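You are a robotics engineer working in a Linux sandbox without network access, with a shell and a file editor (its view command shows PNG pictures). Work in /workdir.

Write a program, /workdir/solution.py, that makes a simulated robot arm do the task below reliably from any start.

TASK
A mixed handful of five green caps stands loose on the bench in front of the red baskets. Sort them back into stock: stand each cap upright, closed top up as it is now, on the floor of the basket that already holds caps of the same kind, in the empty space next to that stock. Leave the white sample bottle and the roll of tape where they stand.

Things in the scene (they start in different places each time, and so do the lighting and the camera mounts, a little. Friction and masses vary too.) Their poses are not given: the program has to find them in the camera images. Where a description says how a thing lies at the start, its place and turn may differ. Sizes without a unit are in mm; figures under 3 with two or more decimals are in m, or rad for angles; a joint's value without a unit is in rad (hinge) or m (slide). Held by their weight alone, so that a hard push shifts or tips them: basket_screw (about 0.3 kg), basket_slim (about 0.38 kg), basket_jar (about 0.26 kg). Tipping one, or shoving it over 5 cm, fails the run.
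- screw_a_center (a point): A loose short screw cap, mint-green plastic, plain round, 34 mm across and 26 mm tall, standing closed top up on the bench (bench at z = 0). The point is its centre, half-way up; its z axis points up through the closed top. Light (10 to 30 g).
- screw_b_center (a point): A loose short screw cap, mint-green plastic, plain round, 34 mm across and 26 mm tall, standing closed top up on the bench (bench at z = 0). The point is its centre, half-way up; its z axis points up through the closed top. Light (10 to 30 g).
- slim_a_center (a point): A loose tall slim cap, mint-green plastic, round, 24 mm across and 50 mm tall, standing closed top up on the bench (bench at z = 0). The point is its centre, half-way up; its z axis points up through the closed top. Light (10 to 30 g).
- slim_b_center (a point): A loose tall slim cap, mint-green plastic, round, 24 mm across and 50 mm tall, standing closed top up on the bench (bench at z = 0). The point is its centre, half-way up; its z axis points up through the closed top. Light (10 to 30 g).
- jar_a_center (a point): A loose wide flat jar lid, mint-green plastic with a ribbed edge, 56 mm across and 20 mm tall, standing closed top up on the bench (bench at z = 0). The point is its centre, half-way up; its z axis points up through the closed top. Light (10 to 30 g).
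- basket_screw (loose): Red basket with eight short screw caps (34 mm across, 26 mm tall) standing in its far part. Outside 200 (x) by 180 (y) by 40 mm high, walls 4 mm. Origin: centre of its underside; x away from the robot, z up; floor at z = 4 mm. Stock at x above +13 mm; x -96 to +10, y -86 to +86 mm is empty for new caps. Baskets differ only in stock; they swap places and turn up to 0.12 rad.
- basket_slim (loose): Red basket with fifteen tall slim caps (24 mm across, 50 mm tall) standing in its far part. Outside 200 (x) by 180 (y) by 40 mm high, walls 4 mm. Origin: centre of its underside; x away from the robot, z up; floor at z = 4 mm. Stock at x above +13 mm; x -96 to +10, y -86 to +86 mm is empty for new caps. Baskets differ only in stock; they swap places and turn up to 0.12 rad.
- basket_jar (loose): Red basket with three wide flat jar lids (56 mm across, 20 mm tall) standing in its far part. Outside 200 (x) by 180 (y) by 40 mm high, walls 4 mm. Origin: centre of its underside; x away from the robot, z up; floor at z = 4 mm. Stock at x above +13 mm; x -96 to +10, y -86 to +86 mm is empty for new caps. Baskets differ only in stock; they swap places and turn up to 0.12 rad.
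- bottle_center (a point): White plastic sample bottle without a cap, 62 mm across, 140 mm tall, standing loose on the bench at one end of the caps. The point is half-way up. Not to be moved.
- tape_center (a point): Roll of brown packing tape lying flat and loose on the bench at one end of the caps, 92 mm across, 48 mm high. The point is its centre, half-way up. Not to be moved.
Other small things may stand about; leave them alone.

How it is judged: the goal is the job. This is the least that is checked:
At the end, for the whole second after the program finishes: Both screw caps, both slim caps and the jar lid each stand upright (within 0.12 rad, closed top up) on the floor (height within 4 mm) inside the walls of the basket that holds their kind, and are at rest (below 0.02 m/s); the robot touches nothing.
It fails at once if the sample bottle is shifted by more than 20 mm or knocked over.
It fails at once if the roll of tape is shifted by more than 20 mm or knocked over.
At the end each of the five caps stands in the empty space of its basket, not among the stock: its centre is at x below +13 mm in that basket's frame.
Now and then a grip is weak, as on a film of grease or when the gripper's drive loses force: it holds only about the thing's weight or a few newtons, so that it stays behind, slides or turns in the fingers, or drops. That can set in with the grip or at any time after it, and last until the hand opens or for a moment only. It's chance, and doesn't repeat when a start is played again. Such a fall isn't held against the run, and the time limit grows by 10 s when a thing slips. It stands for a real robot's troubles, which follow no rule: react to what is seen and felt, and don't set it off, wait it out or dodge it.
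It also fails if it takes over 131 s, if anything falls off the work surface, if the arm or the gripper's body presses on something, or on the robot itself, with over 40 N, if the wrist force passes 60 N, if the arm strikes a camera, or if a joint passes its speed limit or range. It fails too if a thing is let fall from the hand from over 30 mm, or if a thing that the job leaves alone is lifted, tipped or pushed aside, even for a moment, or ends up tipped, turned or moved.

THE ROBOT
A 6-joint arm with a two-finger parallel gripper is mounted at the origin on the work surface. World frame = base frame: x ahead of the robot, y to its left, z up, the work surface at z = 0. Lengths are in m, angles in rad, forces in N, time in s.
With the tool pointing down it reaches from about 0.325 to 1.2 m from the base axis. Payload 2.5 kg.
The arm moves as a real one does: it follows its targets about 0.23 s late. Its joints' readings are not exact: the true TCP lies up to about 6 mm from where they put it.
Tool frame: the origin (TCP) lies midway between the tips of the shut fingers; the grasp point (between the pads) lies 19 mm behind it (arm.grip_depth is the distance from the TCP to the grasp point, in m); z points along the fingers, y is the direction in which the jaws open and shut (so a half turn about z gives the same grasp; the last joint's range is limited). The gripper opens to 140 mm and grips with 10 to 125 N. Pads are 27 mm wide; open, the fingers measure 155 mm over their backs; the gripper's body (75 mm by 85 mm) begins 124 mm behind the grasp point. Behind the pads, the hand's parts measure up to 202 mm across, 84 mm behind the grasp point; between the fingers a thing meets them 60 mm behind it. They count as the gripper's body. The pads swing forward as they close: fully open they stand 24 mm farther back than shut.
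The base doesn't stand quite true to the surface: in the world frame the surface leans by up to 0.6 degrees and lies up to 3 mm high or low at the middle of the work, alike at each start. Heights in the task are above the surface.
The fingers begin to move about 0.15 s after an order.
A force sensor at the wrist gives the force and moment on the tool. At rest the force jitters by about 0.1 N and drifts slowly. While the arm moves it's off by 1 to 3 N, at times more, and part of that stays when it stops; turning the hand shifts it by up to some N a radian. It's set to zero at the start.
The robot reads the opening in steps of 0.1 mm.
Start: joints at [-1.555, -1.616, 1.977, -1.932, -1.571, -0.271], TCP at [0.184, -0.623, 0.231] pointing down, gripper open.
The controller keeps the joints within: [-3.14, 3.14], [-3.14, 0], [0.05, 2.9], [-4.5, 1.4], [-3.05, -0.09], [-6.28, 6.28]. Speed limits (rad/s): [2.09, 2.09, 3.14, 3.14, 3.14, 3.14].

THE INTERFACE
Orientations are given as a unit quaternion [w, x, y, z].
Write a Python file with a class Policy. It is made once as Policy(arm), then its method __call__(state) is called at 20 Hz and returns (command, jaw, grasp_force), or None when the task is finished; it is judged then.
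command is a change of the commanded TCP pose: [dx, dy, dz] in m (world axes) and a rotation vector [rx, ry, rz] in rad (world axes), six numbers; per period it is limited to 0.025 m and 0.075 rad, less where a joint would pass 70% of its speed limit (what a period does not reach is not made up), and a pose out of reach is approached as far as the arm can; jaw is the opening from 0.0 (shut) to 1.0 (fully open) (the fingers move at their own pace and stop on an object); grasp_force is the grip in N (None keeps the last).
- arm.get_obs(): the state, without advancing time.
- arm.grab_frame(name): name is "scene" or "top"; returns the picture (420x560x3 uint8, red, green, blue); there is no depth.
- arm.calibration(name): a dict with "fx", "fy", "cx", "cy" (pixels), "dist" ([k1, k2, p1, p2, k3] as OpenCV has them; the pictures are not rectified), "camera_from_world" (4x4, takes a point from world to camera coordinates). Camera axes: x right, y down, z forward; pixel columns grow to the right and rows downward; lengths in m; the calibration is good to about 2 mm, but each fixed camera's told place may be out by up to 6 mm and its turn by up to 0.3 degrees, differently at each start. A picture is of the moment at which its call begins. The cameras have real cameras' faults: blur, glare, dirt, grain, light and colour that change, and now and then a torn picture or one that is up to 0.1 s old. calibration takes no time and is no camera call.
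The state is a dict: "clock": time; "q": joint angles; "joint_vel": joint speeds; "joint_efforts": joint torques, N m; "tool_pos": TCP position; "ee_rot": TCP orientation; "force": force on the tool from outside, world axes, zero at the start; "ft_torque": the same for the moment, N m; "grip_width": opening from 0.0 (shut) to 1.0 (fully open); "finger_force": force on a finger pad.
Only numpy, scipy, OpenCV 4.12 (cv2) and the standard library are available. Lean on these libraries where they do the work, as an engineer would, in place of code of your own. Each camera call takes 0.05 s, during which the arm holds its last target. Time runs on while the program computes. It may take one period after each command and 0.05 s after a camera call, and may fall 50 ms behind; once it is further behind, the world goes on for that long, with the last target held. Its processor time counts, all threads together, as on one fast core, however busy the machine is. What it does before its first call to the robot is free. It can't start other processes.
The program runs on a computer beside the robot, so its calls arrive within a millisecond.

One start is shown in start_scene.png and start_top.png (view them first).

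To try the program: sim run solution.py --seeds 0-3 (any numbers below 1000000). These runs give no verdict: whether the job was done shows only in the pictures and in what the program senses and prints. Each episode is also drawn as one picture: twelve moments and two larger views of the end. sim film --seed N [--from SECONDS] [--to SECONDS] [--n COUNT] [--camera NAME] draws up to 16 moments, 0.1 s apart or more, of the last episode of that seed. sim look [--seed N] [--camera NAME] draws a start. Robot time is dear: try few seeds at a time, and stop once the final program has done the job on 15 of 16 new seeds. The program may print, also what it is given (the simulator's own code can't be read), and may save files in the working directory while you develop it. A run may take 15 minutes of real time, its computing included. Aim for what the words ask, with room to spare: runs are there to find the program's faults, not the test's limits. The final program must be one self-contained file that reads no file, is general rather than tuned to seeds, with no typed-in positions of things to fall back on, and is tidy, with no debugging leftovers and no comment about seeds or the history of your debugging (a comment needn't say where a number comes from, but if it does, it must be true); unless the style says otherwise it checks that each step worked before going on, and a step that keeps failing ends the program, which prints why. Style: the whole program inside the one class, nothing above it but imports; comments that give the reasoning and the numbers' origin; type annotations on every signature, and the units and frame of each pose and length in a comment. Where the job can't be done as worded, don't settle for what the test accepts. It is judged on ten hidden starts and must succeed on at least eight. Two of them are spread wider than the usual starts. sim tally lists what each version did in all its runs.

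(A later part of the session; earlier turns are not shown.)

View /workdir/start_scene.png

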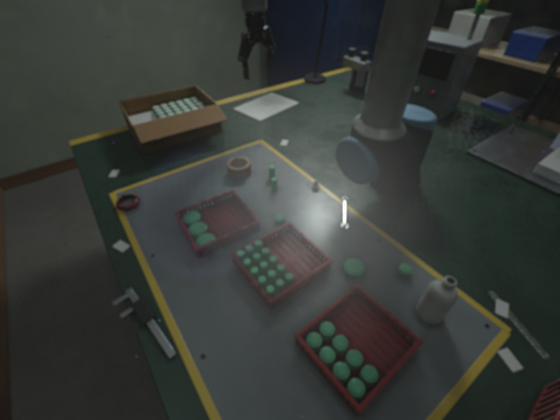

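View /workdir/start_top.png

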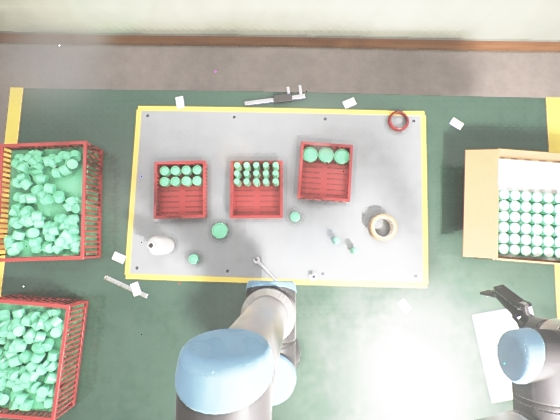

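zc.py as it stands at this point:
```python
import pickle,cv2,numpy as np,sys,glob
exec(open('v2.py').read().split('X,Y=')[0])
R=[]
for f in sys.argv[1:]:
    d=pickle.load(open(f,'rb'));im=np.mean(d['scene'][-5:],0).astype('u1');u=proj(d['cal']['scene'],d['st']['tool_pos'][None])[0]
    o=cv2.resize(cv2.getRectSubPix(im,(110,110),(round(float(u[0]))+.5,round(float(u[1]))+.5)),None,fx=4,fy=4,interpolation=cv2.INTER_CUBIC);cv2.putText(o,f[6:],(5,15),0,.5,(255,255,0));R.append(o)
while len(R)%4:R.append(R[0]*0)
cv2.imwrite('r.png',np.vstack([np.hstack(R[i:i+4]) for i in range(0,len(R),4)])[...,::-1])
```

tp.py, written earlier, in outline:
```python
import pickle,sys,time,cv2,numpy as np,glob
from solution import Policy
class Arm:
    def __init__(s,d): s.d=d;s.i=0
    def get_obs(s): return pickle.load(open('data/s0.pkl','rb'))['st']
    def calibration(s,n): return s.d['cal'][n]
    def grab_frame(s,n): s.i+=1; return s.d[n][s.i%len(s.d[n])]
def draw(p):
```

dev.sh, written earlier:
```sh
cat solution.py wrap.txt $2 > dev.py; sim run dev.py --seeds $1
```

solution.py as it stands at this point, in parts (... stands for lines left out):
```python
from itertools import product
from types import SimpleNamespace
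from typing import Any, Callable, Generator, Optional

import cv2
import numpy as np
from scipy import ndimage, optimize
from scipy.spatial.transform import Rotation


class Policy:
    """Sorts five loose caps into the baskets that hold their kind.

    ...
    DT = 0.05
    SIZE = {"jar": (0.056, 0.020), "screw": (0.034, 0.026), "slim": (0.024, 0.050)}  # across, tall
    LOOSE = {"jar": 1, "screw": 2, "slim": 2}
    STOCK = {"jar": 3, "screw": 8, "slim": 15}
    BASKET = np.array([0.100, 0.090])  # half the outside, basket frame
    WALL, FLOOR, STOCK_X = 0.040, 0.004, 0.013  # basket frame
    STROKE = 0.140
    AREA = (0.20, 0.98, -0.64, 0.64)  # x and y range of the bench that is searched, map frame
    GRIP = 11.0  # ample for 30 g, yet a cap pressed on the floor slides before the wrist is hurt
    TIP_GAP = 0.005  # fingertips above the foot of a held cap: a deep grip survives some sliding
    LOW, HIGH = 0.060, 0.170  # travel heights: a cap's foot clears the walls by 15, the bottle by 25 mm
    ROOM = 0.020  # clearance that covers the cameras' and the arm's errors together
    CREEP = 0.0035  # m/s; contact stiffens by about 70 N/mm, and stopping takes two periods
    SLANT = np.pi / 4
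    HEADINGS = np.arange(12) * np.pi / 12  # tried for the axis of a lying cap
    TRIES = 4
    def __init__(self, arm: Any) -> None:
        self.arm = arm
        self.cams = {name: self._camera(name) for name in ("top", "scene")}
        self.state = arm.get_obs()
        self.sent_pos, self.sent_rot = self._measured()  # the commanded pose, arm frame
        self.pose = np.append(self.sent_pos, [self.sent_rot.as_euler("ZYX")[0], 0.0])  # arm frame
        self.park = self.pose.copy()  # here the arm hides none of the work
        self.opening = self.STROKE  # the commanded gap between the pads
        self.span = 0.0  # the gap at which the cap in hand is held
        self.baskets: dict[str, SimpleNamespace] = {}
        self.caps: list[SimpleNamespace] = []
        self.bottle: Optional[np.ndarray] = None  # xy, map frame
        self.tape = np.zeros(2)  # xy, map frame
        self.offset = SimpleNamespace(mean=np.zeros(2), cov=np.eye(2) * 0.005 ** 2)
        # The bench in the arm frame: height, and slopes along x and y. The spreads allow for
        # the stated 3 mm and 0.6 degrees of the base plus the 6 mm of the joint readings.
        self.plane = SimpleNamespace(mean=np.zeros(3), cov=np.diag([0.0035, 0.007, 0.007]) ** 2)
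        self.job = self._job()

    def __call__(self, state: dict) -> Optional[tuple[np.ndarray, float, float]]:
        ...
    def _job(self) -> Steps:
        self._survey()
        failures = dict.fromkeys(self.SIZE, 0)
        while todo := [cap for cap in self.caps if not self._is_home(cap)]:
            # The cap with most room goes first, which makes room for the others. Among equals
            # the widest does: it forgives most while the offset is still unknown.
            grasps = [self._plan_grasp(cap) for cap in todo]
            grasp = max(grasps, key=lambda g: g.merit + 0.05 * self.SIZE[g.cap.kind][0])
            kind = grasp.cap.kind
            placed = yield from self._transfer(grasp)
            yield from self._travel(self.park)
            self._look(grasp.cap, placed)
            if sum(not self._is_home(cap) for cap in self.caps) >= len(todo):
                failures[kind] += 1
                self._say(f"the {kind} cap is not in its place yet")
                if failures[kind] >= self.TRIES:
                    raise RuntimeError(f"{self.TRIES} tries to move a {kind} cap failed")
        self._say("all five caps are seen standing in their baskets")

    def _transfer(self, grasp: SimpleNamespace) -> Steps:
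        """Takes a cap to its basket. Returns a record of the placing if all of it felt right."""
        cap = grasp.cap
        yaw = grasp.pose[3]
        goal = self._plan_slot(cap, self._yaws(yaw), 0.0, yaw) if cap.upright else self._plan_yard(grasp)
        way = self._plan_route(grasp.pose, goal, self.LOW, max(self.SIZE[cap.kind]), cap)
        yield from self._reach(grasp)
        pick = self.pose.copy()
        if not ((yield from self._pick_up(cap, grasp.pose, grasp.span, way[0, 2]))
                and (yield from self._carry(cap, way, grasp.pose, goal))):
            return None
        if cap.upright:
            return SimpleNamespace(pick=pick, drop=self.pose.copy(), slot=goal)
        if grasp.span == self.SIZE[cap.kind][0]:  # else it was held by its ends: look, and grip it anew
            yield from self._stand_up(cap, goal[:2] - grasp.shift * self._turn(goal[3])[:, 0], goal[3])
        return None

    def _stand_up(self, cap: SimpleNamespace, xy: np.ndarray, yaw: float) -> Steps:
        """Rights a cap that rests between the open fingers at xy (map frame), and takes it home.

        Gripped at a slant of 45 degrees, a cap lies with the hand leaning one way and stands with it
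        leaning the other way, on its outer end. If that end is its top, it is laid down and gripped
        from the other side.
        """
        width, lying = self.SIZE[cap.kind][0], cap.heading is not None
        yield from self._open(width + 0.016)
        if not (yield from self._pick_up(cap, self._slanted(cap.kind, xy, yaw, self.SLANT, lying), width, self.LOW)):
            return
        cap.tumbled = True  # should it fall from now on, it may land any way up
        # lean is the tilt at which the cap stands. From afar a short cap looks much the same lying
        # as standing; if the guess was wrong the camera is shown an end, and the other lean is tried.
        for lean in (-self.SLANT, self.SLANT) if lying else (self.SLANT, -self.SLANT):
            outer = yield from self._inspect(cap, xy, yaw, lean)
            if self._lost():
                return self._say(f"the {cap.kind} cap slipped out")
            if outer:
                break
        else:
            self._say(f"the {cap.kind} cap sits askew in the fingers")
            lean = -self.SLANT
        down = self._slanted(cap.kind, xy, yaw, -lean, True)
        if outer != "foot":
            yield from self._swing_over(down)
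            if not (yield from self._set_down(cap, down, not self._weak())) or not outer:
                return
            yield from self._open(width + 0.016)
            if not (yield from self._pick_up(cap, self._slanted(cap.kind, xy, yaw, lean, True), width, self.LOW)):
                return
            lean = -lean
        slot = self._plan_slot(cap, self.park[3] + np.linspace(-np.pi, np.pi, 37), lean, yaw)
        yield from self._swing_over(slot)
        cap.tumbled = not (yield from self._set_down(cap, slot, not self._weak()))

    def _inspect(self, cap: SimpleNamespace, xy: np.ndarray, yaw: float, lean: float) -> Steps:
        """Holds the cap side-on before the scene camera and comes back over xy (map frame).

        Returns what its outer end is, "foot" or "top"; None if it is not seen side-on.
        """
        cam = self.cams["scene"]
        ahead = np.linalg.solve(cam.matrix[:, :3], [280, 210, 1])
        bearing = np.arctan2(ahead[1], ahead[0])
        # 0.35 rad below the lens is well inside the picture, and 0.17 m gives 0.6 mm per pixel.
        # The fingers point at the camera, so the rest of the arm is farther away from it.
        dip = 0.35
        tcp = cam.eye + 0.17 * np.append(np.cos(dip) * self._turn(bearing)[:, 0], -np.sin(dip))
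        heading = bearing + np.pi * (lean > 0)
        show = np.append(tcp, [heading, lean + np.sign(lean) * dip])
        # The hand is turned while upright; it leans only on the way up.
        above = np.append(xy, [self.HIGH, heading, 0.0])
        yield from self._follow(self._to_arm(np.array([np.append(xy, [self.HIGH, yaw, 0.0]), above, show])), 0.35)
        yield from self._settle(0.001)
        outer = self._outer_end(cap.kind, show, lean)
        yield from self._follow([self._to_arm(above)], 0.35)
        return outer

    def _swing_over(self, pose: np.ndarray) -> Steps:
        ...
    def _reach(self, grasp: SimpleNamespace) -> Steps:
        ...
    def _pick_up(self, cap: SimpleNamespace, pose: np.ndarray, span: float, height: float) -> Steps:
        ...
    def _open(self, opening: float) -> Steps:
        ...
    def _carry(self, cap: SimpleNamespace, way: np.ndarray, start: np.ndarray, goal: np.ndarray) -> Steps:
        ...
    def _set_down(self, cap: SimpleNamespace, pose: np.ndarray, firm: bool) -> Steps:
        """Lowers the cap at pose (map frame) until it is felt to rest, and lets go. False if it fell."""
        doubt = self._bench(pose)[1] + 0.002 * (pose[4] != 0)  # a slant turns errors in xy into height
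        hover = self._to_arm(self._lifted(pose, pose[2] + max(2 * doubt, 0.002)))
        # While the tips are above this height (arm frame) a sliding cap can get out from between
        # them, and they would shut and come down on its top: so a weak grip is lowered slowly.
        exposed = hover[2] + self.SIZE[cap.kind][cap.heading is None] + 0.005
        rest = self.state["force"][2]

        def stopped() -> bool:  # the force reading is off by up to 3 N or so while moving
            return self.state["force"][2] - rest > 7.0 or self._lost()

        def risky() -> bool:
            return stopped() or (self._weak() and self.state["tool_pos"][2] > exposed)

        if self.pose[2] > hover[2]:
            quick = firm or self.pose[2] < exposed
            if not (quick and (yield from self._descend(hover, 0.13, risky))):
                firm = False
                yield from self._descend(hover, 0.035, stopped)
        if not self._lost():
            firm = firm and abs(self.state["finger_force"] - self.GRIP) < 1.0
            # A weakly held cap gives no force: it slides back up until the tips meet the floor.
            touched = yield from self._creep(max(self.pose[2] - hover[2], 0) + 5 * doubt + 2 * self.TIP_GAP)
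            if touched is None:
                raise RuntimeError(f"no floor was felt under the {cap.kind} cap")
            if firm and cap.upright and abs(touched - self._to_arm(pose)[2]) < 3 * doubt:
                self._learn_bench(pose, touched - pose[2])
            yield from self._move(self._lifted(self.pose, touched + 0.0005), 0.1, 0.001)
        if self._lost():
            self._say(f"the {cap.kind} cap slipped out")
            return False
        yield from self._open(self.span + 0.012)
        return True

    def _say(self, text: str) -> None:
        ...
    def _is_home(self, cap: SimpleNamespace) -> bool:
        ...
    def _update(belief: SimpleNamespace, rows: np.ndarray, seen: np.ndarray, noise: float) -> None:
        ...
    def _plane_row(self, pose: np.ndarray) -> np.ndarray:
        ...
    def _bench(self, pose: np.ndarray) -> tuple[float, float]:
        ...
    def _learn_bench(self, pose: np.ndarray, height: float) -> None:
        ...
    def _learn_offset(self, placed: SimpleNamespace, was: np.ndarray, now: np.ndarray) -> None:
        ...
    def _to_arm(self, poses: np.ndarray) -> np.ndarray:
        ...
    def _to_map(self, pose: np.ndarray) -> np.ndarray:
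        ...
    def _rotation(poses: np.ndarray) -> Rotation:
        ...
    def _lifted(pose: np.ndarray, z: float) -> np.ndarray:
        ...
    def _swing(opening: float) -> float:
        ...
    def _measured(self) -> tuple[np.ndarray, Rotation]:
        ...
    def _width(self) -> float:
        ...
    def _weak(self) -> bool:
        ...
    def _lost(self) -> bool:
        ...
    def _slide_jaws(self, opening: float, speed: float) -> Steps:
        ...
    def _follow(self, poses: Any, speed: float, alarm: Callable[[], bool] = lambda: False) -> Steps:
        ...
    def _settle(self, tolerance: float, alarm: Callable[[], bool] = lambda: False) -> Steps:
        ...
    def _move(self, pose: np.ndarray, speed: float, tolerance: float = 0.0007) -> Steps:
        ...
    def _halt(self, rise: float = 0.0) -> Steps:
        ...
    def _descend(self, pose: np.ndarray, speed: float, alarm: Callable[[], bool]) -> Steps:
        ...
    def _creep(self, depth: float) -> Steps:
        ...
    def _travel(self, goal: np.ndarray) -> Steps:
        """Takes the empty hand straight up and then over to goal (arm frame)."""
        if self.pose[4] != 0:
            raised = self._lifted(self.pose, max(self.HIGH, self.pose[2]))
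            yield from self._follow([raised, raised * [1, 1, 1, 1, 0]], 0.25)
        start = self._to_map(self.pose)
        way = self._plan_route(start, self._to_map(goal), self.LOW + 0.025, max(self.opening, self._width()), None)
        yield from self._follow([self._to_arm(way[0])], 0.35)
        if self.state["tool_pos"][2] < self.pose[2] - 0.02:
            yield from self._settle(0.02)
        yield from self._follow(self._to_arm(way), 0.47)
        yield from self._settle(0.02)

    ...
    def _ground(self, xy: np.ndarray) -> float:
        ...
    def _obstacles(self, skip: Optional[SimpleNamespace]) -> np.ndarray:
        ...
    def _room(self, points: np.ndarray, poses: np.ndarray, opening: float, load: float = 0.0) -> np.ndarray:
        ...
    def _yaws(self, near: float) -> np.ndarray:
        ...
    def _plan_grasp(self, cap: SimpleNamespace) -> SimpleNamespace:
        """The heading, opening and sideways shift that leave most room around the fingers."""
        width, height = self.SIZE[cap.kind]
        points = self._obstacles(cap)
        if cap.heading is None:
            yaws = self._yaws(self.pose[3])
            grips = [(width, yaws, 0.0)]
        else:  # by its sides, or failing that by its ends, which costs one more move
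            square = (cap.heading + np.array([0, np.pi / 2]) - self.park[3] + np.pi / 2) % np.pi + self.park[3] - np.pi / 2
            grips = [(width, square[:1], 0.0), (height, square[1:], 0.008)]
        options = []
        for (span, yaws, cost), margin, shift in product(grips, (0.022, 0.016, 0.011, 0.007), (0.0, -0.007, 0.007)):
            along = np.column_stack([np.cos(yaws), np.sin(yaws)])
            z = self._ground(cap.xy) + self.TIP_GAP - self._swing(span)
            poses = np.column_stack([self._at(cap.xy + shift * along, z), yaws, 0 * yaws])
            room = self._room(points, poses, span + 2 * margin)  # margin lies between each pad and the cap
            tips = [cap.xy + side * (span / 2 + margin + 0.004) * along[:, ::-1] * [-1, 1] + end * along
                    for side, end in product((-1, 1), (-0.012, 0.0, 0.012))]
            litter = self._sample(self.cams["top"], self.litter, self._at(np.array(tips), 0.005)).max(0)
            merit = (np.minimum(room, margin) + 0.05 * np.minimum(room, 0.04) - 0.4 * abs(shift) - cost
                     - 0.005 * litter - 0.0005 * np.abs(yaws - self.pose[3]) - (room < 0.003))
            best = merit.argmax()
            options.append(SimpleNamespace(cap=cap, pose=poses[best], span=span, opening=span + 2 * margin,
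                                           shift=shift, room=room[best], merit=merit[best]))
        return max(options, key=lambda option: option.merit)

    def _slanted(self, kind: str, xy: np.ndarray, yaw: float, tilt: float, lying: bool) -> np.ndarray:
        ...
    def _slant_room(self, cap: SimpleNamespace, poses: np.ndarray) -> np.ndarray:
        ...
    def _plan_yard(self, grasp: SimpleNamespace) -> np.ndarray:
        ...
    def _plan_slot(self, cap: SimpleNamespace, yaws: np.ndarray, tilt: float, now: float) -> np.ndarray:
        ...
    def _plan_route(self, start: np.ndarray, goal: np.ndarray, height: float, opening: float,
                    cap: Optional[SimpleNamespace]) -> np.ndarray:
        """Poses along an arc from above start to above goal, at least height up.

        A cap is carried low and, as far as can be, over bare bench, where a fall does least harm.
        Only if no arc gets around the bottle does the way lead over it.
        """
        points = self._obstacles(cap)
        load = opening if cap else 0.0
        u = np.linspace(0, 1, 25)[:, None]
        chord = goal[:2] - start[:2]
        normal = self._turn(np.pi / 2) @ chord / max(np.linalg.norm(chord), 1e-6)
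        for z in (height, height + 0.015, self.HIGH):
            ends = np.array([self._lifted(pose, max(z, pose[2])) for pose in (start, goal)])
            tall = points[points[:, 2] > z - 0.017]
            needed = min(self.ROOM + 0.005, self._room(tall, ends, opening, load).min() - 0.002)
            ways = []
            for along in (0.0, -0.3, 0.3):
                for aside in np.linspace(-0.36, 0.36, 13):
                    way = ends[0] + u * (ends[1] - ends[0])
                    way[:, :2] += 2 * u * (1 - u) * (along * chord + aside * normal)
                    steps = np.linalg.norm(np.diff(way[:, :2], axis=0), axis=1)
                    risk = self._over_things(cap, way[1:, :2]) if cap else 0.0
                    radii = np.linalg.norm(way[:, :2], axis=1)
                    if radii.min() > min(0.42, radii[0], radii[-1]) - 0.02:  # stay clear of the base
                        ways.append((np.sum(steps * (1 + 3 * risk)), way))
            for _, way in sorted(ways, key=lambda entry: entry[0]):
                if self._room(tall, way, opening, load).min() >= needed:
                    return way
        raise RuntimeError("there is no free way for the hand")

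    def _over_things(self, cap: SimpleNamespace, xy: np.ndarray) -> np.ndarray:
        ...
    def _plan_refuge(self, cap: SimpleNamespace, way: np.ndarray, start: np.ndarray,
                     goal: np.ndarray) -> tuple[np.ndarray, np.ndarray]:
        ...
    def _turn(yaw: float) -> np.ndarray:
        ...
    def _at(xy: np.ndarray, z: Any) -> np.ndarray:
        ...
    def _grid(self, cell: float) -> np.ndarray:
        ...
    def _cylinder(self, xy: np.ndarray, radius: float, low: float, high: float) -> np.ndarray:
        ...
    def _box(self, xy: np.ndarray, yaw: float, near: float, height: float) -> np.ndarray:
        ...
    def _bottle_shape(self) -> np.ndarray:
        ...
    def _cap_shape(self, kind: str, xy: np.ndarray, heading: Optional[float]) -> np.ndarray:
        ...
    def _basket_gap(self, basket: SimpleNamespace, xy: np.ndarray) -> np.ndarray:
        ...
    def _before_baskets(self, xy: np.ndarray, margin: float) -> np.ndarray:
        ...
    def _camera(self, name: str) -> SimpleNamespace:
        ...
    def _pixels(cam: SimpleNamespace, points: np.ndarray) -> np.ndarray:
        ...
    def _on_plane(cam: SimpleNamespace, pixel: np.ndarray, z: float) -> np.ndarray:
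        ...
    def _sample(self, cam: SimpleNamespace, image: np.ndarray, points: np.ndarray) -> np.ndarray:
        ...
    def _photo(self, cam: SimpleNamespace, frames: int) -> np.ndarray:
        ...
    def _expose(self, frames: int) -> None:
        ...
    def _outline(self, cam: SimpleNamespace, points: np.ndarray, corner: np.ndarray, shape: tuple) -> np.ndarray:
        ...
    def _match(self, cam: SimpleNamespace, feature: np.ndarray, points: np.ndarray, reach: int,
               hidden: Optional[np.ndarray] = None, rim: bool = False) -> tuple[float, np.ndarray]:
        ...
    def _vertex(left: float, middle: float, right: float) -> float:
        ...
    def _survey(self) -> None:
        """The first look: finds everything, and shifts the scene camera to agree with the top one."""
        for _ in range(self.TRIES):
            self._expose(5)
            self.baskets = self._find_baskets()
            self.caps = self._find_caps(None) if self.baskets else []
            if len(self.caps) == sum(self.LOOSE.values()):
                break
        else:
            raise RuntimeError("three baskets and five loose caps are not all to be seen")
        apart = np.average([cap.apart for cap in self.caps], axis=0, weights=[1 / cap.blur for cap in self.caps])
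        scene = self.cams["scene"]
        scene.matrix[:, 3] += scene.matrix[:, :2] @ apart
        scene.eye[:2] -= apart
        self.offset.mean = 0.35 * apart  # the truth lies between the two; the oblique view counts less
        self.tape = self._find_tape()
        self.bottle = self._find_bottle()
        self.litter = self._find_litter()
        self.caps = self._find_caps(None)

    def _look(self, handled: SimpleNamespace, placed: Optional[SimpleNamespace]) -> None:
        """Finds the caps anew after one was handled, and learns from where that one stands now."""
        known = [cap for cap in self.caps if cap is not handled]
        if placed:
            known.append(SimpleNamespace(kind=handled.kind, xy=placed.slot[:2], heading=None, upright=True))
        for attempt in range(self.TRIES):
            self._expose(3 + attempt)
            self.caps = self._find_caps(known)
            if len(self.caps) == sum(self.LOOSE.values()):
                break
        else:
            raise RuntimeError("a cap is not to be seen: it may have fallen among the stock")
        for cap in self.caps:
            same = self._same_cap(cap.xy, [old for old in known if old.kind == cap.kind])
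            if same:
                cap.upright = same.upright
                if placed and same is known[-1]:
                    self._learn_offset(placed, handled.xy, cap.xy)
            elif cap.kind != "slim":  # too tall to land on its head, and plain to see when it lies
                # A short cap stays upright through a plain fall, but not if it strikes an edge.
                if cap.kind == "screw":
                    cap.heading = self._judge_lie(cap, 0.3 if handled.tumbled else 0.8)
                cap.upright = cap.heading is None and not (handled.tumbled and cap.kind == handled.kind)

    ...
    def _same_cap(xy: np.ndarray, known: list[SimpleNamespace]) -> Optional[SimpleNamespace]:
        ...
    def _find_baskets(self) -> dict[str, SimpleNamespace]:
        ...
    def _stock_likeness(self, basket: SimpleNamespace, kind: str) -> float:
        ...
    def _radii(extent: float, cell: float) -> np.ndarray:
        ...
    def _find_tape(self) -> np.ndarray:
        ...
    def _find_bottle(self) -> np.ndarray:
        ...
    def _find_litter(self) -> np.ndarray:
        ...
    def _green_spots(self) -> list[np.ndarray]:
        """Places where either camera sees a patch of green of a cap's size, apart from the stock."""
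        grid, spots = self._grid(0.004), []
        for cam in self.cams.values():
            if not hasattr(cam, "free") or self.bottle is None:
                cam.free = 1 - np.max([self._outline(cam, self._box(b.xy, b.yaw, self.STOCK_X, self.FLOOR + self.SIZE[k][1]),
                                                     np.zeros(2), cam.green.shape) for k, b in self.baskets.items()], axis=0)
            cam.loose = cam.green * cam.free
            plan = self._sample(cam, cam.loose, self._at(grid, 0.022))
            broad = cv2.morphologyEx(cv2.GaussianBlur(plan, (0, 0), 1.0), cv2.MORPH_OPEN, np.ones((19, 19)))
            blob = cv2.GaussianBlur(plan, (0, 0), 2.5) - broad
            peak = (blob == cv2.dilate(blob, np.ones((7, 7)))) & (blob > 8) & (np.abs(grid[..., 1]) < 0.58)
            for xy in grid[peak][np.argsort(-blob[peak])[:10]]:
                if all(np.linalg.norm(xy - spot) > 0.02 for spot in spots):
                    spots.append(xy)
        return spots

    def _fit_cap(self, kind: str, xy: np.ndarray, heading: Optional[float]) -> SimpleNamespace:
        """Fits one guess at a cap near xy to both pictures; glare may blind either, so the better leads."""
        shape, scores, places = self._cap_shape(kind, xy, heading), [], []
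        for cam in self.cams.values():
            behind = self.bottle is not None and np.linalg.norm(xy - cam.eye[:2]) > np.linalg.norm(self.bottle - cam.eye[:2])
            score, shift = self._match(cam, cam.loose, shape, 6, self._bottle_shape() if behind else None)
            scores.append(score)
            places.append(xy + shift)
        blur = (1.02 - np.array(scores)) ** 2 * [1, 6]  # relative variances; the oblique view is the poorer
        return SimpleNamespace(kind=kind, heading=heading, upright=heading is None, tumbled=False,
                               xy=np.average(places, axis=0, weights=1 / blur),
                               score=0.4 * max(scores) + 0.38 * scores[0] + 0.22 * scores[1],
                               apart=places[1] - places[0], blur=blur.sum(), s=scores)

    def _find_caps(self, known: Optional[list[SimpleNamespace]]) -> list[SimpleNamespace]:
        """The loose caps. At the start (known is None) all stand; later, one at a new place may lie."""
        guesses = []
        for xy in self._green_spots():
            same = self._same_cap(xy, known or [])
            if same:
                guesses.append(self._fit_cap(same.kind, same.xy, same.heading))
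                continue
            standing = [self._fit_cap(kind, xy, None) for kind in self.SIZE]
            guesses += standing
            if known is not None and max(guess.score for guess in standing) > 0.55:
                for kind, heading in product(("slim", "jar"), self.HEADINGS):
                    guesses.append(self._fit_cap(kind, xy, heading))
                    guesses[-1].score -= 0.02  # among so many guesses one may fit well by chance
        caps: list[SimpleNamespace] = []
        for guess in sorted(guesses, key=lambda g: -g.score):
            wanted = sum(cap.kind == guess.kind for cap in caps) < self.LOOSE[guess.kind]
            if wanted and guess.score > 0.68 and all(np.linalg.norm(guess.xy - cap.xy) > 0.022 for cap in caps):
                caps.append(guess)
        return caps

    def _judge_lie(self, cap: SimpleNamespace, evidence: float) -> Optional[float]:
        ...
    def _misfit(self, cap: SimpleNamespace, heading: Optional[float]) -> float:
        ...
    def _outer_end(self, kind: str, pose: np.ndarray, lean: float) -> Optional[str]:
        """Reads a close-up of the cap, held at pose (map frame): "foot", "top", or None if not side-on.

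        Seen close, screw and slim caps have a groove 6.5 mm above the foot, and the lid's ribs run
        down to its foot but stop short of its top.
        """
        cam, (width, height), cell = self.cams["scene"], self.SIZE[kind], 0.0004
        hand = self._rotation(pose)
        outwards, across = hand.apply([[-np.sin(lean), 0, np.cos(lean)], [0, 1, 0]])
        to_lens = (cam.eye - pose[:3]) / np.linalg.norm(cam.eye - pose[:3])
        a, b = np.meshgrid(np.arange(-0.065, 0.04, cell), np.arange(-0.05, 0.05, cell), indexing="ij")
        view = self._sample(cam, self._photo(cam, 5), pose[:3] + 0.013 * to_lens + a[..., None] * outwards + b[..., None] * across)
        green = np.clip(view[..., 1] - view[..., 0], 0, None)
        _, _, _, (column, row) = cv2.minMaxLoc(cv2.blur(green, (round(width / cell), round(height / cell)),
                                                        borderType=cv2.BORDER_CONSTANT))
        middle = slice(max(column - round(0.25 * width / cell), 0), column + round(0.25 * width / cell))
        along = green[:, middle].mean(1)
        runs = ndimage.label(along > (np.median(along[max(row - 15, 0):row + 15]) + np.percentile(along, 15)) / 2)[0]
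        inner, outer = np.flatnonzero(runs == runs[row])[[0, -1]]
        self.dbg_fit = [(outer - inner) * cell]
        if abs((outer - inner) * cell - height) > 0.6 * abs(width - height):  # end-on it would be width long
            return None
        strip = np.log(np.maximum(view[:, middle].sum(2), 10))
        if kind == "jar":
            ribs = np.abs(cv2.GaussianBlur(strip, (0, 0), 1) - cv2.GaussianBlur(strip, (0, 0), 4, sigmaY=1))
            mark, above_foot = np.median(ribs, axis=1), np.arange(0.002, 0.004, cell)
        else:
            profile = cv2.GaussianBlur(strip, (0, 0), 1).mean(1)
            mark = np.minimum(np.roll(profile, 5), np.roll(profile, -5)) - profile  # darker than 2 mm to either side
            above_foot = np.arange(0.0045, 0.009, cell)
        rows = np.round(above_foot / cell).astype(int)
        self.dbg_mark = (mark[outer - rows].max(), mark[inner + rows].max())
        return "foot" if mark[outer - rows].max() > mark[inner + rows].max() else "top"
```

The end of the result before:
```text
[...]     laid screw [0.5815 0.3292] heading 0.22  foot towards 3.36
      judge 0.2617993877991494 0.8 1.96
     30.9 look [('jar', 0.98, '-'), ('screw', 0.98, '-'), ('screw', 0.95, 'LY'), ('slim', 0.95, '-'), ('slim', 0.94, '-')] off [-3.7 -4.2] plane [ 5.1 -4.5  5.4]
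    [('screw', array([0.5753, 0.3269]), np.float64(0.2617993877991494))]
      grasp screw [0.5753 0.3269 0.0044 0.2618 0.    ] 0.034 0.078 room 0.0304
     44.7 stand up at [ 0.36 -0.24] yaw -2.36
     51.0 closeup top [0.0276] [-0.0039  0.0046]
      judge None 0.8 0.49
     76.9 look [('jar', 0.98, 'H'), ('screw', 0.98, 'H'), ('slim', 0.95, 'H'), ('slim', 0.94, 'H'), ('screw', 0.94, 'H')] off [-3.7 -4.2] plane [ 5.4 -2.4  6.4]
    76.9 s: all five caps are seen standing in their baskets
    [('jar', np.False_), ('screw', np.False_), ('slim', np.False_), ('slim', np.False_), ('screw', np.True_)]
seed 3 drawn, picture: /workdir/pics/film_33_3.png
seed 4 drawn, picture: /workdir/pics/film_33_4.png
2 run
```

```bash
cd /workdir; sed -i 's/(110,110)/(146,146)/;s/fx=4,fy=4/fx=3,fy=3/' zc.py; python3 zc.py data/s1a2d858b_c* data/se770a1d5_c* data/sd65ba594_c* data/s1da97019_c*
```

View /workdir/r.png

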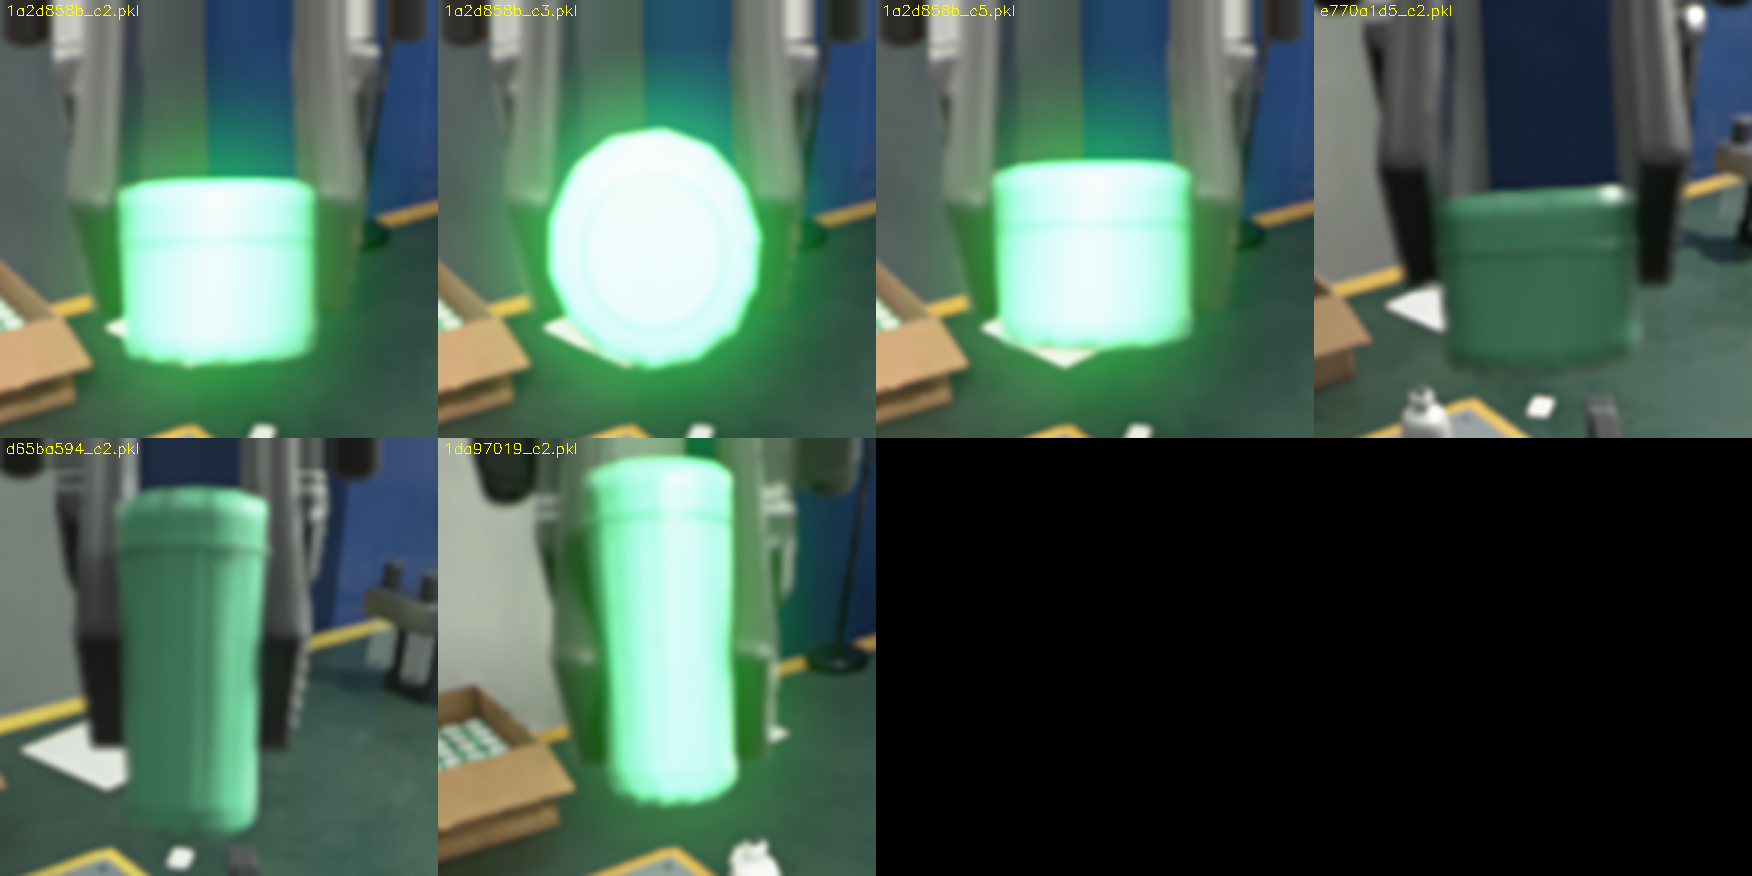

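```bash
cd /workdir; python3 - <<'E'
s=open('solution.py').read()
a=s.index("        a, b = np.meshgrid(np.arange(-0.065")
s=s[:a]+'''        a, b = np.meshgrid(np.arange(-0.07, 0.05, cell), np.arange(-0.05, 0.05, cell), indexing="ij")
        front = pose[:3] + 0.011 * to_lens + a[..., None] * outwards + b[..., None] * across
        view = cv2.GaussianBlur(np.log(self._sample(cam, self._photo(cam, 5), front).clip(0) + 30), (0, 0), 1.2)
        # So close the cap may be burnt white or as dull as the bench: only its outline is dependable.
        slopes = np.stack(np.gradient(view, axis=(0, 1)), axis=-1)
        u, angles = np.linspace(-0.35, 0.35, 6), np.arange(24) * np.pi / 12
        side = [(np.array([height * p, width * q]), np.array([abs(p) == 0.5, abs(q) == 0.5]))
                for end, along in product((-0.5, 0.5), u) for p, q in ((end, along), (along, end))]
        disc = [(normal * (width / 2 - 0.0005), normal) for normal in np.column_stack([np.cos(angles), np.sin(angles)])]
        # Where the cap's middle should be, give or take the errors of the grip and of the camera.
        near = (np.abs(a - (0.0145 - height / 2)) < 0.016) & (np.abs(b) < 0.014)
        fits = []
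        for outline in (side, disc):
            edges = [np.roll(np.tanh(np.linalg.norm(slopes @ normal, axis=-1) / 0.08), np.round(-spot / cell).astype(int), (0, 1))
                     for spot, normal in outline]
            fits.append(cv2.GaussianBlur(np.mean(edges, axis=0), (0, 0), 2) * near)
        self.dbg_fit = [fit.max() for fit in fits]
        if fits[0].max() < fits[1].max():
            return None
        row, column = np.unravel_index(fits[0].argmax(), near.shape)
        half = round(0.3 * width / cell)
        strip = view[:, column - half:column + half + 1].mean(2)
        if kind == "jar":
            mark = np.median(np.abs(strip - cv2.blur(strip, (13, 1))), axis=1)
            above_foot = np.arange(0.002, 0.004, cell)
        else:
            profile = strip.mean(1)
            mark = (np.roll(profile, 4) + np.roll(profile, -4)) / 2 - profile  # darker than 1.6 mm to either side
            above_foot = np.arange(0.0045, 0.0095, cell)
        rows = np.round((height / 2 - above_foot) / cell).astype(int)
        self.dbg_mark = (mark[row + rows].max(), mark[row - rows].max()); self.dbg_v=(view,row,column)
        return "foot" if mark[row + rows].max() > mark[row - rows].max() else "top"
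'''
s=s.replace("from scipy import ndimage, optimize","from scipy import optimize")
open('solution.py','w').write(s)
E
cat > tc.py <<'E'
from tp import *
out=[]
for f in sorted(glob.glob('data/s*_c[0-9]*.pkl')):
    d=pickle.load(open(f,'rb'));d['scene']=d['scene'][-5:];p=Policy(Arm(d));p.dbg_mark=p.dbg_v=None
    if 'args' in d: kind,pose,lean=d['args'];pose=np.r_[d['st']['tool_pos'],pose[3:]]
    else:
        kind=f.split('_')[2];lean=p.SLANT*(1 if 'top' in f else -1);pose=np.r_[d['st']['tool_pos'],.96 if lean>0 else -2.18,lean+np.sign(lean)*.35]
    t=time.time();r=p._outer_end(kind,pose,lean);print(f,kind,r,np.array(p.dbg_fit),p.dbg_mark and np.array(p.dbg_mark),round(time.time()-t,2))
    if p.dbg_v:
        v,r,c=p.dbg_v;v=(np.exp(v)-30).clip(0,255).astype('u1');w,h=(np.array(p.SIZE[kind])/.0008).astype(int);cv2.rectangle(v,(c-w,r-h),(c+w,r+h),(255,0,0));out.append(v)
while len(out)%6: out.append(out[0]*0)
cv2.imwrite('r.png',np.vstack([np.hstack(out[i:i+6]) for i in range(0,len(out),6)])[...,::-1])
E
python3 tc.py
```

View /workdir/r.png

```text
data/s0eb3cee7_c0_screw_foot.pkl screw foot [0.73  0.621] [0.044 0.032] 0.29
data/s0eb3cee7_c1_screw_top.pkl screw top [0.714 0.632] [-0.     0.056] 0.26
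data/s0eb3cee7_c2_slim_foot.pkl slim foot [0.688 0.613] [0.027 0.018] 0.24
data/s0eb3cee7_c3_jar_foot.pkl jar foot [0.683 0.54 ] [0.033 0.005] 0.23
data/s1a2d858b_c2.pkl screw top [0.788 0.677] [-0.     0.023] 0.27
data/s1a2d858b_c3.pkl screw None [0.595 0.743] None 0.24
data/s1a2d858b_c5.pkl screw top [0.754 0.694] [-0.     0.023] 0.24
data/s1da97019_c2.pkl slim top [0.78 0.56] [0.001 0.042] 0.22
data/sd65ba594_c2.pkl slim top [0.659 0.54 ] [-0.     0.086] 0.24
data/se770a1d5_c2.pkl screw top [0.576 0.564] [0.001 0.06 ] 0.21
```

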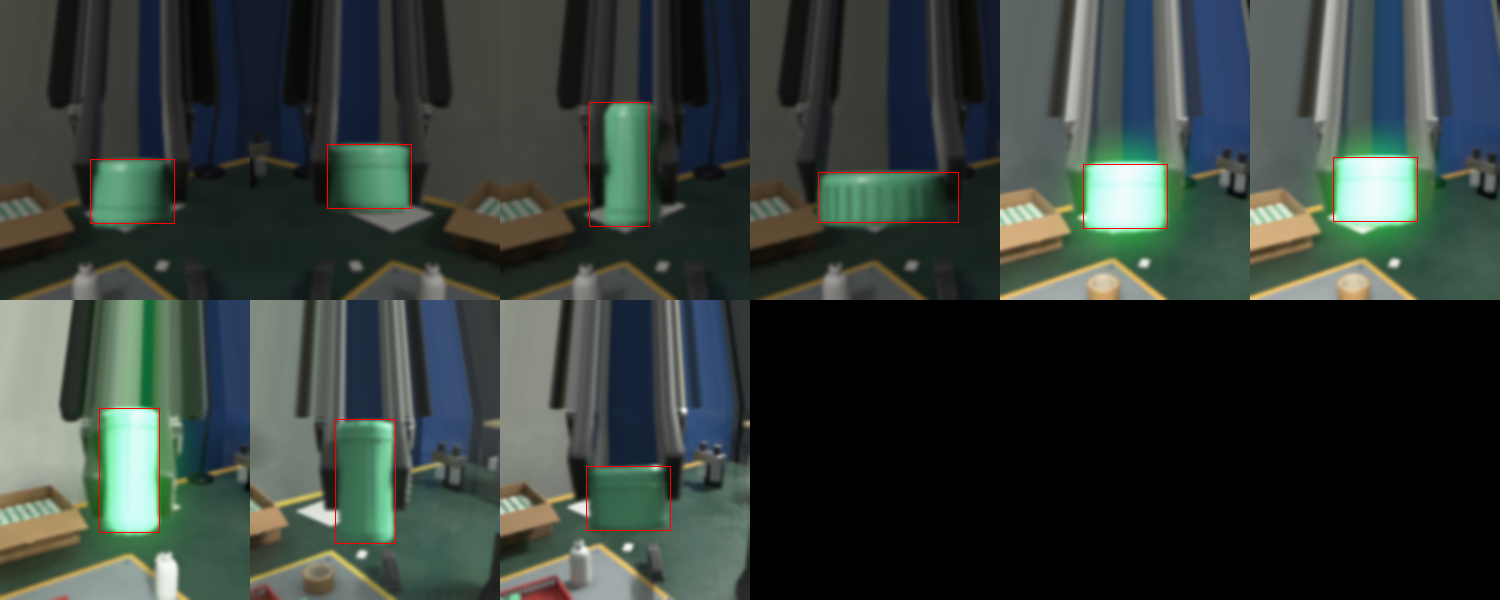

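```bash
cd /workdir; python3 - <<'E'
s=open('solution.py').read()
a=s.index("        slopes = np.stack(np.gradient");b=s.index("        self.dbg_fit = [fit.max()")
s=s[:a]+'''        down, right = np.gradient(view, axis=(0, 1))
        strength = np.tanh(np.sqrt(np.sum(down ** 2 + right ** 2, axis=2)) / 0.06)
        facing = np.arctan2(np.sum(2 * down * right, axis=2), np.sum(down ** 2 - right ** 2, axis=2)) / 2
        # Outlines as (offset along, offset across, direction of the normal). The flanks of a
        # cylinder lie behind its front, and so appear a little closer together.
        u, angles = np.linspace(-0.38, 0.38, 6), np.arange(24) * np.pi / 12
        side = [spot for end, t in product((-0.5, 0.5), u)
                for spot in ((end * height, t * width, 0.0), (t * height, 0.94 * end * width, np.pi / 2))]
        disc = [(0.49 * width * np.cos(angle), 0.49 * width * np.sin(angle), angle) for angle in angles]
        # Where the cap's middle should be, give or take the errors of the grip and of the camera.
        near = (np.abs(a - (0.0145 - height / 2)) < 0.016) & (np.abs(b) < 0.014)
        fits = []
        for outline in (side, disc):
            edges = [np.roll(strength * np.cos(facing - angle) ** 16, (-round(p / cell), -round(q / cell)), (0, 1))
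                     for p, q, angle in outline]
            fits.append(cv2.GaussianBlur(np.mean(edges, axis=0), (0, 0), 2) * near)
'''+s[b:]
s=s.replace('''            profile = strip.mean(1)
            mark = (np.roll(profile, 4) + np.roll(profile, -4)) / 2 - profile  # darker than 1.6 mm to either side
''','''            # A line darker than what lies 2 mm to either side, right across: a glint is not.
            mark = np.median(np.minimum(np.roll(strip, 5, 0), np.roll(strip, -5, 0)) - strip, axis=1)
''')
open('solution.py','w').write(s)
E
python3 tc.py
```

```text
data/s0eb3cee7_c0_screw_foot.pkl screw foot [0.491 0.301] [ 0.05  -0.001] 0.24
data/s0eb3cee7_c1_screw_top.pkl screw top [0.593 0.38 ] [-0.01   0.063] 0.24
data/s0eb3cee7_c2_slim_foot.pkl slim foot [0.491 0.329] [ 0.049 -0.005] 0.23
data/s0eb3cee7_c3_jar_foot.pkl jar foot [0.552 0.27 ] [0.033 0.005] 0.22
data/s1a2d858b_c2.pkl screw top [0.662 0.374] [-0.001  0.023] 0.23
data/s1a2d858b_c3.pkl screw None [0.331 0.712] None 0.23
data/s1a2d858b_c5.pkl screw top [0.652 0.408] [-0.001  0.025] 0.23
data/s1da97019_c2.pkl slim top [0.606 0.299] [-0.001  0.049] 0.23
data/sd65ba594_c2.pkl slim top [0.523 0.29 ] [-0.002  0.06 ] 0.23
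data/se770a1d5_c2.pkl screw top [0.444 0.273] [-0.003  0.041] 0.23
```

```bash
cd /workdir; python3 - <<'E'
import re
s=open('solution.py').read()
def R(a,b):
    global s
    assert a in s,a
    s=s.replace(a,b)
R("np.diag([0.0035, 0.007, 0.007])","np.diag([0.0045, 0.007, 0.007])")
R("self.LOW + 0.025, max(self.opening, self._width()), None)","self.LOW + 0.025, self.opening, None)")
R("self.LOW, max(self.SIZE[cap.kind]), cap)","self.LOW, grasp.span, cap)")
R("        load = opening if cap else 0.0\n","        load = 0.0 if cap is None else opening if cap.heading is None else max(self.SIZE[cap.kind])\n")
R("            needed = min(self.ROOM + 0.005, self._room(tall, ends, opening, load).min() - 0.002)\n",
"            # A way that starts or ends beside the bottle cannot have more room than its ends.\n            needed = np.clip(self._room(tall, ends, opening, load).min() - 0.002, 0.012, self.ROOM + 0.005)\n")
R("""            kind = grasp.cap.kind
""","""            kind = grasp.cap.kind
            if grasp.room < self.TIGHT:
                raise RuntimeError(f"there is no room for the fingers around the {kind} cap")
""")
R("(room < 0.003))","(room < self.TIGHT))")
R("    CREEP =","    TIGHT = 0.003  # the least clearance, about the error that is left once the offset is learned\n    CREEP =")
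R("""            if sum(not self._is_home(cap) for cap in self.caps) >= len(todo):
                failures[kind] += 1
                self._say(f"the {kind} cap is not in its place yet")
                if failures[kind] >= self.TRIES:
                    raise RuntimeError(f"{self.TRIES} tries to move a {kind} cap failed")
""","""            if sum(not self._is_home(cap) for cap in self.caps) < len(todo):
                failures = 0
                continue
            failures += 1
            self._say(f"the {kind} cap is not in its place yet")
            if failures == self.TRIES:
                raise RuntimeError(f"{self.TRIES} tries in a row brought no cap home")
""")
R("failures = dict.fromkeys(self.SIZE, 0)","failures = 0")
R("""        if grasp.span == self.SIZE[cap.kind][0]:  # else it was held by its ends: look, and grip it anew
            yield from self._stand_up(cap, goal[:2] - grasp.shift * self._turn(goal[3])[:, 0], goal[3])
        return None
""","""        if grasp.span != self.SIZE[cap.kind][0]:  # it was held by its ends: look, and grip it anew
            return None
        slot = yield from self._stand_up(cap, goal[:2] - grasp.shift * self._turn(goal[3])[:, 0], goal[3])
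        return None if slot is None else SimpleNamespace(pick=None, drop=None, slot=slot)
""")
R('''"""Takes a cap to its basket. Returns a record of the placing if all of it felt right."""''','''"""Takes a cap to its basket; one that is not surely upright goes by way of a free spot.

        If it was felt to land there, returns the slot (pose, map frame) and, for a plain move,
        the poses of pick and drop (arm frame); else None.
        """''')
R("""        it is laid down and gripped
        from the other side.
""" if False else """        from the other side.
""","""        from the other side. Returns the pose (map frame) at which it was left in the basket, or None.
""")
R("""        cap.tumbled = not (yield from self._set_down(cap, slot, not self._weak()))
""","""        return slot if (yield from self._set_down(cap, slot, not self._weak())) else None
""")
R("""                return self._say(f"the {cap.kind} cap slipped out")
""","""                self._say(f"the {cap.kind} cap slipped out")
                return None
""")
a=s.index("    def _stand_up(");b=s.index("    def _inspect(")
s=s[:a]+re.sub(r"return\n","return None\n",s[a:b])+s[b:]
R("""            self._expose(3 + attempt)
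""","""            self._expose(3 + attempt)
            if not placed:  # a slipping cap may have nudged a basket
                self.baskets = self._find_baskets() or self.baskets
""")
R("""                cap.upright = same.upright
                if placed and same is known[-1]:""","""                cap.upright = cap.upright and same.upright
                if placed and placed.pick is not None and same is known[-1] and cap.upright:""")
a=s.index("            if same:\n                guesses.append");b=s.index("        caps: list[SimpleNamespace] = []\n        for guess")
s=s[:a]+'''            if same:
                xy = same.xy
            usual = [self._fit_cap(same.kind, xy, same.heading)] if same else [self._fit_cap(k, xy, None) for k in self.SIZE]
            guesses += usual
            if known is None or max(guess.score for guess in usual) < 0.55:
                continue
            # The outline tells a lying slim cap or lid; a screw cap needs _judge_lie.
            for kind, heading in product({same.kind} & {"slim"} if same else ("slim", "jar"), self.HEADINGS):
                guesses.append(self._fit_cap(kind, xy, heading))
                guesses[-1].score -= 0.04 if same else 0.02  # among so many guesses one may fit well by chance
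'''+s[b:]
R("""            if wanted and guess.score > 0.68 and all(""","""            if wanted and guess.plain and all(""")
a=s.index("        return SimpleNamespace(kind=kind, heading=heading, upright");b=s.index("    def _find_caps(")
s=s[:a]+'''        score = 0.4 * max(scores) + 0.38 * scores[0] + 0.22 * scores[1]
        # Caps score 0.8 to 0.99; stray green, such as the bench between two tools, stays under 0.7.
        return SimpleNamespace(kind=kind, heading=heading, upright=heading is None, tumbled=False,
                               xy=np.average(places, axis=0, weights=1 / blur), apart=places[1] - places[0],
                               blur=blur.sum(), score=score, plain=score > 0.7 or max(scores) > 0.9)

'''+s[b:]
a=s.index('            if not hasattr(cam, "free")');b=s.index("            plan = self._sample(cam, cam.loose")
s=s[:a]+'''            stock = [self._outline(cam, self._box(b.xy, b.yaw, self.STOCK_X, self.FLOOR + self.SIZE[kind][1]),
                                   np.zeros(2), cam.green.shape) for kind, b in self.baskets.items()]
            cam.loose = cam.green * (1 - np.max(stock, axis=0))
'''+s[b:]
R("""        self.litter = self._find_litter()
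        self.caps = self._find_caps(None)
""","""        self.litter = self._find_litter()
        self.caps = max(self._find_caps(None), self.caps, key=len)  # now allowing for what the bottle hides
""")
R("        self.tape = np.zeros(2)  # xy, map frame\n","        self.tape = np.zeros(2)  # xy, map frame\n        self.litter = np.zeros(0)  # see _find_litter\n")
s=re.sub(r"\n +self\.dbg[^\n]*","",s)
open('solution.py','w').write(s)
w=open('wrap.txt').read()
w=w.replace(", np.array(s.dbg_fit), np.array(s.dbg_mark))",")").replace("'%.2f' % s.dbg_ratio","'%.2f' % (s._misfit(c, None) - min(s._misfit(c, h) for h in s.HEADINGS))")
open('wrap.txt','w').write(w)
E
grep -n dbg solution.py
cat > tk.py <<'E'
from tp import *
import re
J=[]
for f in sorted(glob.glob('data/s*.pkl')):
    if not re.match(r'data/s(\d+|\w{8}_0)\.pkl',f): continue
    p=Policy(Arm(pickle.load(open(f,'rb'))));p._survey()
    def junk():
        o=[]
        for xy in p._green_spots():
            if all(np.linalg.norm(xy-c.xy)>.05 for c in p.caps):
                for k in p.SIZE:
                    g=p._fit_cap(k,xy,None);o.append((g.score,max(p._match(c,c.loose,p._cap_shape(k,xy,None),6)[0] for c in p.cams.values())))
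        return np.max(o,0)
    print(f,len(p.caps),'%.2f'%min(c.score for c in p.caps),junk())
E
OMP_NUM_THREADS=1 python3 tk.py
```

```bash
cd /workdir; sh dev.sh 3 x4b.txt;  sh dev.sh 20-21 x4a.txt; sh dev.sh 22 x4b.txt
```

```text
data/s0.pkl 5 0.95 [0.615 0.691]
data/s021156f8_0.pkl 5 0.92 [0.641 0.669]
data/s0eb3cee7_0.pkl 5 0.95 [0.643 0.682]
data/s1.pkl 5 0.95 [0.597 0.654]
data/s10.pkl 5 0.91 [0.642 0.668]
data/s11.pkl 5 0.91 [0.64  0.651]
data/s12.pkl 5 0.95 [0.605 0.696]
data/s13.pkl 5 0.93 [0.622 0.671]
data/s14.pkl 5 0.96 [0.627 0.651]
data/s15.pkl 5 0.95 [0.572 0.632]
data/s1a2d858b_0.pkl 5 0.97 [0.624 0.644]
data/s1da97019_0.pkl 5 0.93 [0.628 0.667]
data/s2.pkl 5 0.93 [0.612 0.679]
data/s3.pkl 5 0.97 [0.619 0.648]
data/s310663d4_0.pkl 5 0.95 [0.604 0.694]
data/s4.pkl 5 0.93 [0.631 0.66 ]
data/s5.pkl 5 0.89 [0.64  0.689]
data/s522c330d_0.pkl 5 0.90 [0.641 0.683]
data/s6.pkl 5 0.95 [0.634 0.655]
data/s7.pkl 5 0.95 [0.659 0.701]
data/s8.pkl 5 0.93 [0.589 0.656]
data/s9.pkl 5 0.81 [0.597 0.676]
data/s9a4ec591_0.pkl 5 0.80 [0.617 0.698]
data/sd65ba594_0.pkl 5 0.95 [0.597 0.657]
data/se770a1d5_0.pkl 5 0.93 [0.621 0.647]
```

```text
seed 3: ran (71.27 s, 1.22 s of it while the program computed)
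  peaks (forces smoothed over 0.04 s; joint_speed as a share of its limit): {'wrist_N': 17.48, 'joint_speed': 0.61}
  printed:
    tag 1a2d858b
    survey [('jar', array([ 0.454, -0.314]), 0.98), ('screw', array([0.44 , 0.217]), 0.98), ('screw', array([ 0.513, -0.002]), 0.98), ('slim', array([ 0.455, -0.132]), 0.98), ('slim', array([0.41 , 0.107]), 0.97)] off [-0.574   1.0336]
    laid screw [ 0.459 -0.225] heading 2.57  foot towards 2.57
      judge 2.6179938779914944 0.8 0.90
     26.5 look [('screw', 0.98, '-'), ('slim', 0.98, '-'), ('jar', 0.98, '-'), ('slim', 0.98, '-'), ('screw', 0.9, 'LY')] off [-0.6  1. ] plane [ 6.2 -1.2 -0. ]
    [('screw', array([ 0.4568, -0.2267]), np.float64(2.6179938779914944))]
      grasp screw [ 0.4568 -0.2267  0.0044 -0.5236 -0.    ] 0.034 0.066 room 0.0176
     37.2 stand up at [0.48 0.  ] yaw -1.37
     43.4 closeup top
     69.5 look [('jar', 0.99, 'H'), ('screw', 0.99, 'H'), ('slim', 0.98, 'H'), ('slim', 0.98, 'H'), ('screw', 0.97, 'H')] off [-0.6  1. ] plane [ 6.2 -1.   0.5]
    69.5 s: all five caps are seen standing in their baskets
    [('jar', np.False_), ('screw', np.False_), ('slim', np.False_), ('slim', np.False_), ('screw', np.True_)]
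seed 3 drawn, picture: /workdir/pics/film_34_3.png
1 run
seed 20: ran (68.14 s, 1.29 s of it while the program computed)
  peaks (forces smoothed over 0.04 s; joint_speed as a share of its limit): {'wrist_N': 10.59, 'joint_speed': 0.58}
  printed:
    tag 92e44407
    survey [('jar', array([ 0.472, -0.029]), 0.98), ('screw', array([0.361, 0.34 ]), 0.97), ('screw', array([0.425, 0.215]), 0.97), ('slim', array([ 0.494, -0.129]), 0.95), ('slim', array([ 0.346, -0.263]), 0.95)] off [-1.1241 -0.9633]
    laid slim [ 0.596  -0.2876] heading 0.24 in basket foot towards 3.38
     24.3 look [('jar', 0.98, '-'), ('screw', 0.98, '-'), ('screw', 0.98, '-'), ('slim', 0.95, '-'), ('slim', 0.95, 'LY')] off [-1.1 -1. ] plane [ 5.7 -1.3 -1.8]
    [('slim', array([ 0.5914, -0.2956]), np.float64(0.2617993877991494))]
      grasp slim [ 0.5914 -0.2956  0.0089  0.2618  0.    ] 0.024 0.068 room 0.0292
     36.3 stand up at [ 0.48 -0.16] yaw -2.29
     42.2 closeup top
     66.3 look [('jar', 0.98, 'H'), ('screw', 0.98, 'H'), ('screw', 0.97, 'H'), ('slim', 0.95, 'H'), ('slim', 0.95, 'H')] off [-1.1 -1. ] plane [ 5.7 -1.6 -1.3]
    66.3 s: all five caps are seen standing in their baskets
    [('jar', np.False_), ('screw', np.False_), ('screw', np.False_), ('slim', np.True_), ('slim', np.False_)]
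seed 21: ran (68.58 s, 1.23 s of it while the program computed)
  peaks (forces smoothed over 0.04 s; joint_speed as a share of its limit): {'wrist_N': 11.63, 'joint_speed': 0.47}
  printed:
    tag 302c732b
    survey [('jar', array([ 0.39 , -0.268]), 0.98), ('screw', array([0.428, 0.105]), 0.98), ('screw', array([0.435, 0.025]), 0.97), ('slim', array([ 0.512, -0.185]), 0.96), ('slim', array([0.364, 0.342]), 0.95)] off [-3.4851 -4.0405]
    laid slim [ 0.6639 -0.0361] heading 2.32 in basket foot towards 2.32
     24.5 look [('jar', 0.99, '-'), ('screw', 0.99, '-'), ('screw', 0.99, '-'), ('slim', 0.96, '-'), ('slim', 0.94, 'LY')] off [-3.5 -4. ] plane [ 5.4 -1.  -2.4]
    [('slim', array([ 0.6634, -0.0332]), np.float64(2.356194490192345))]
      grasp slim [ 0.6634 -0.0332  0.0089 -0.7854 -0.    ] 0.024 0.056 room 0.0171
     35.4 stand up at [ 0.48 -0.12] yaw -1.42
     41.7 closeup top
     66.8 look [('jar', 0.99, 'H'), ('screw', 0.99, 'H'), ('screw', 0.98, 'H'), ('slim', 0.96, 'H'), ('slim', 0.91, 'H')] off [-3.5 -4. ] plane [ 5.9  0.5 -1. ]
    66.8 s: all five caps are seen standing in their baskets
    [('jar', np.False_), ('screw', np.False_), ('screw', np.False_), ('slim', np.False_), ('slim', np.True_)]
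seed 20 drawn, picture: /workdir/pics/film_36_20.png
seed 21 drawn, picture: /workdir/pics/film_36_21.png
2 run
seed 22: ran (73.61 s, 1.21 s of it while the program computed)
  peaks (forces smoothed over 0.04 s; joint_speed as a share of its limit): {'wrist_N': 18.06, 'joint_speed': 0.48}
  printed:
    tag 77774d92
    survey [('jar', array([0.452, 0.136]), 0.99), ('screw', array([ 0.327, -0.34 ]), 0.98), ('slim', array([0.498, 0.223]), 0.96), ('screw', array([ 0.419, -0.075]), 0.96), ('slim', array([ 0.396, -0.139]), 0.95)] off [-2.2342  1.2067]
    laid screw [0.619  0.1263] heading 1.85 in basket foot towards 1.85
      judge 1.832595714594046 0.8 1.27
     26.0 look [('jar', 0.99, '-'), ('slim', 0.98, '-'), ('screw', 0.97, '-'), ('slim', 0.96, '-'), ('screw', 0.93, 'LY')] off [-2.2  1.2] plane [ 4.5 -2.9 -3.7]
    [('screw', array([0.6146, 0.1284]), np.float64(1.832595714594046))]
      grasp screw [ 0.6146  0.1284  0.0084 -1.309  -0.    ] 0.034 0.056 room 0.0157
     38.8 stand up at [ 0.4  -0.28] yaw -2.38
     45.2 closeup top
     71.8 look [('jar', 0.99, 'H'), ('slim', 0.98, 'H'), ('screw', 0.97, 'H'), ('screw', 0.97, 'H'), ('slim', 0.95, 'H')] off [-2.2  1.2] plane [ 6.4 -0.8  0.1]
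    71.8 s: all five caps are seen standing in their baskets
    [('jar', np.False_), ('slim', np.False_), ('screw', np.True_), ('screw', np.False_), ('slim', np.False_)]
seed 22 drawn, picture: /workdir/pics/film_37_22.png
1 run
```

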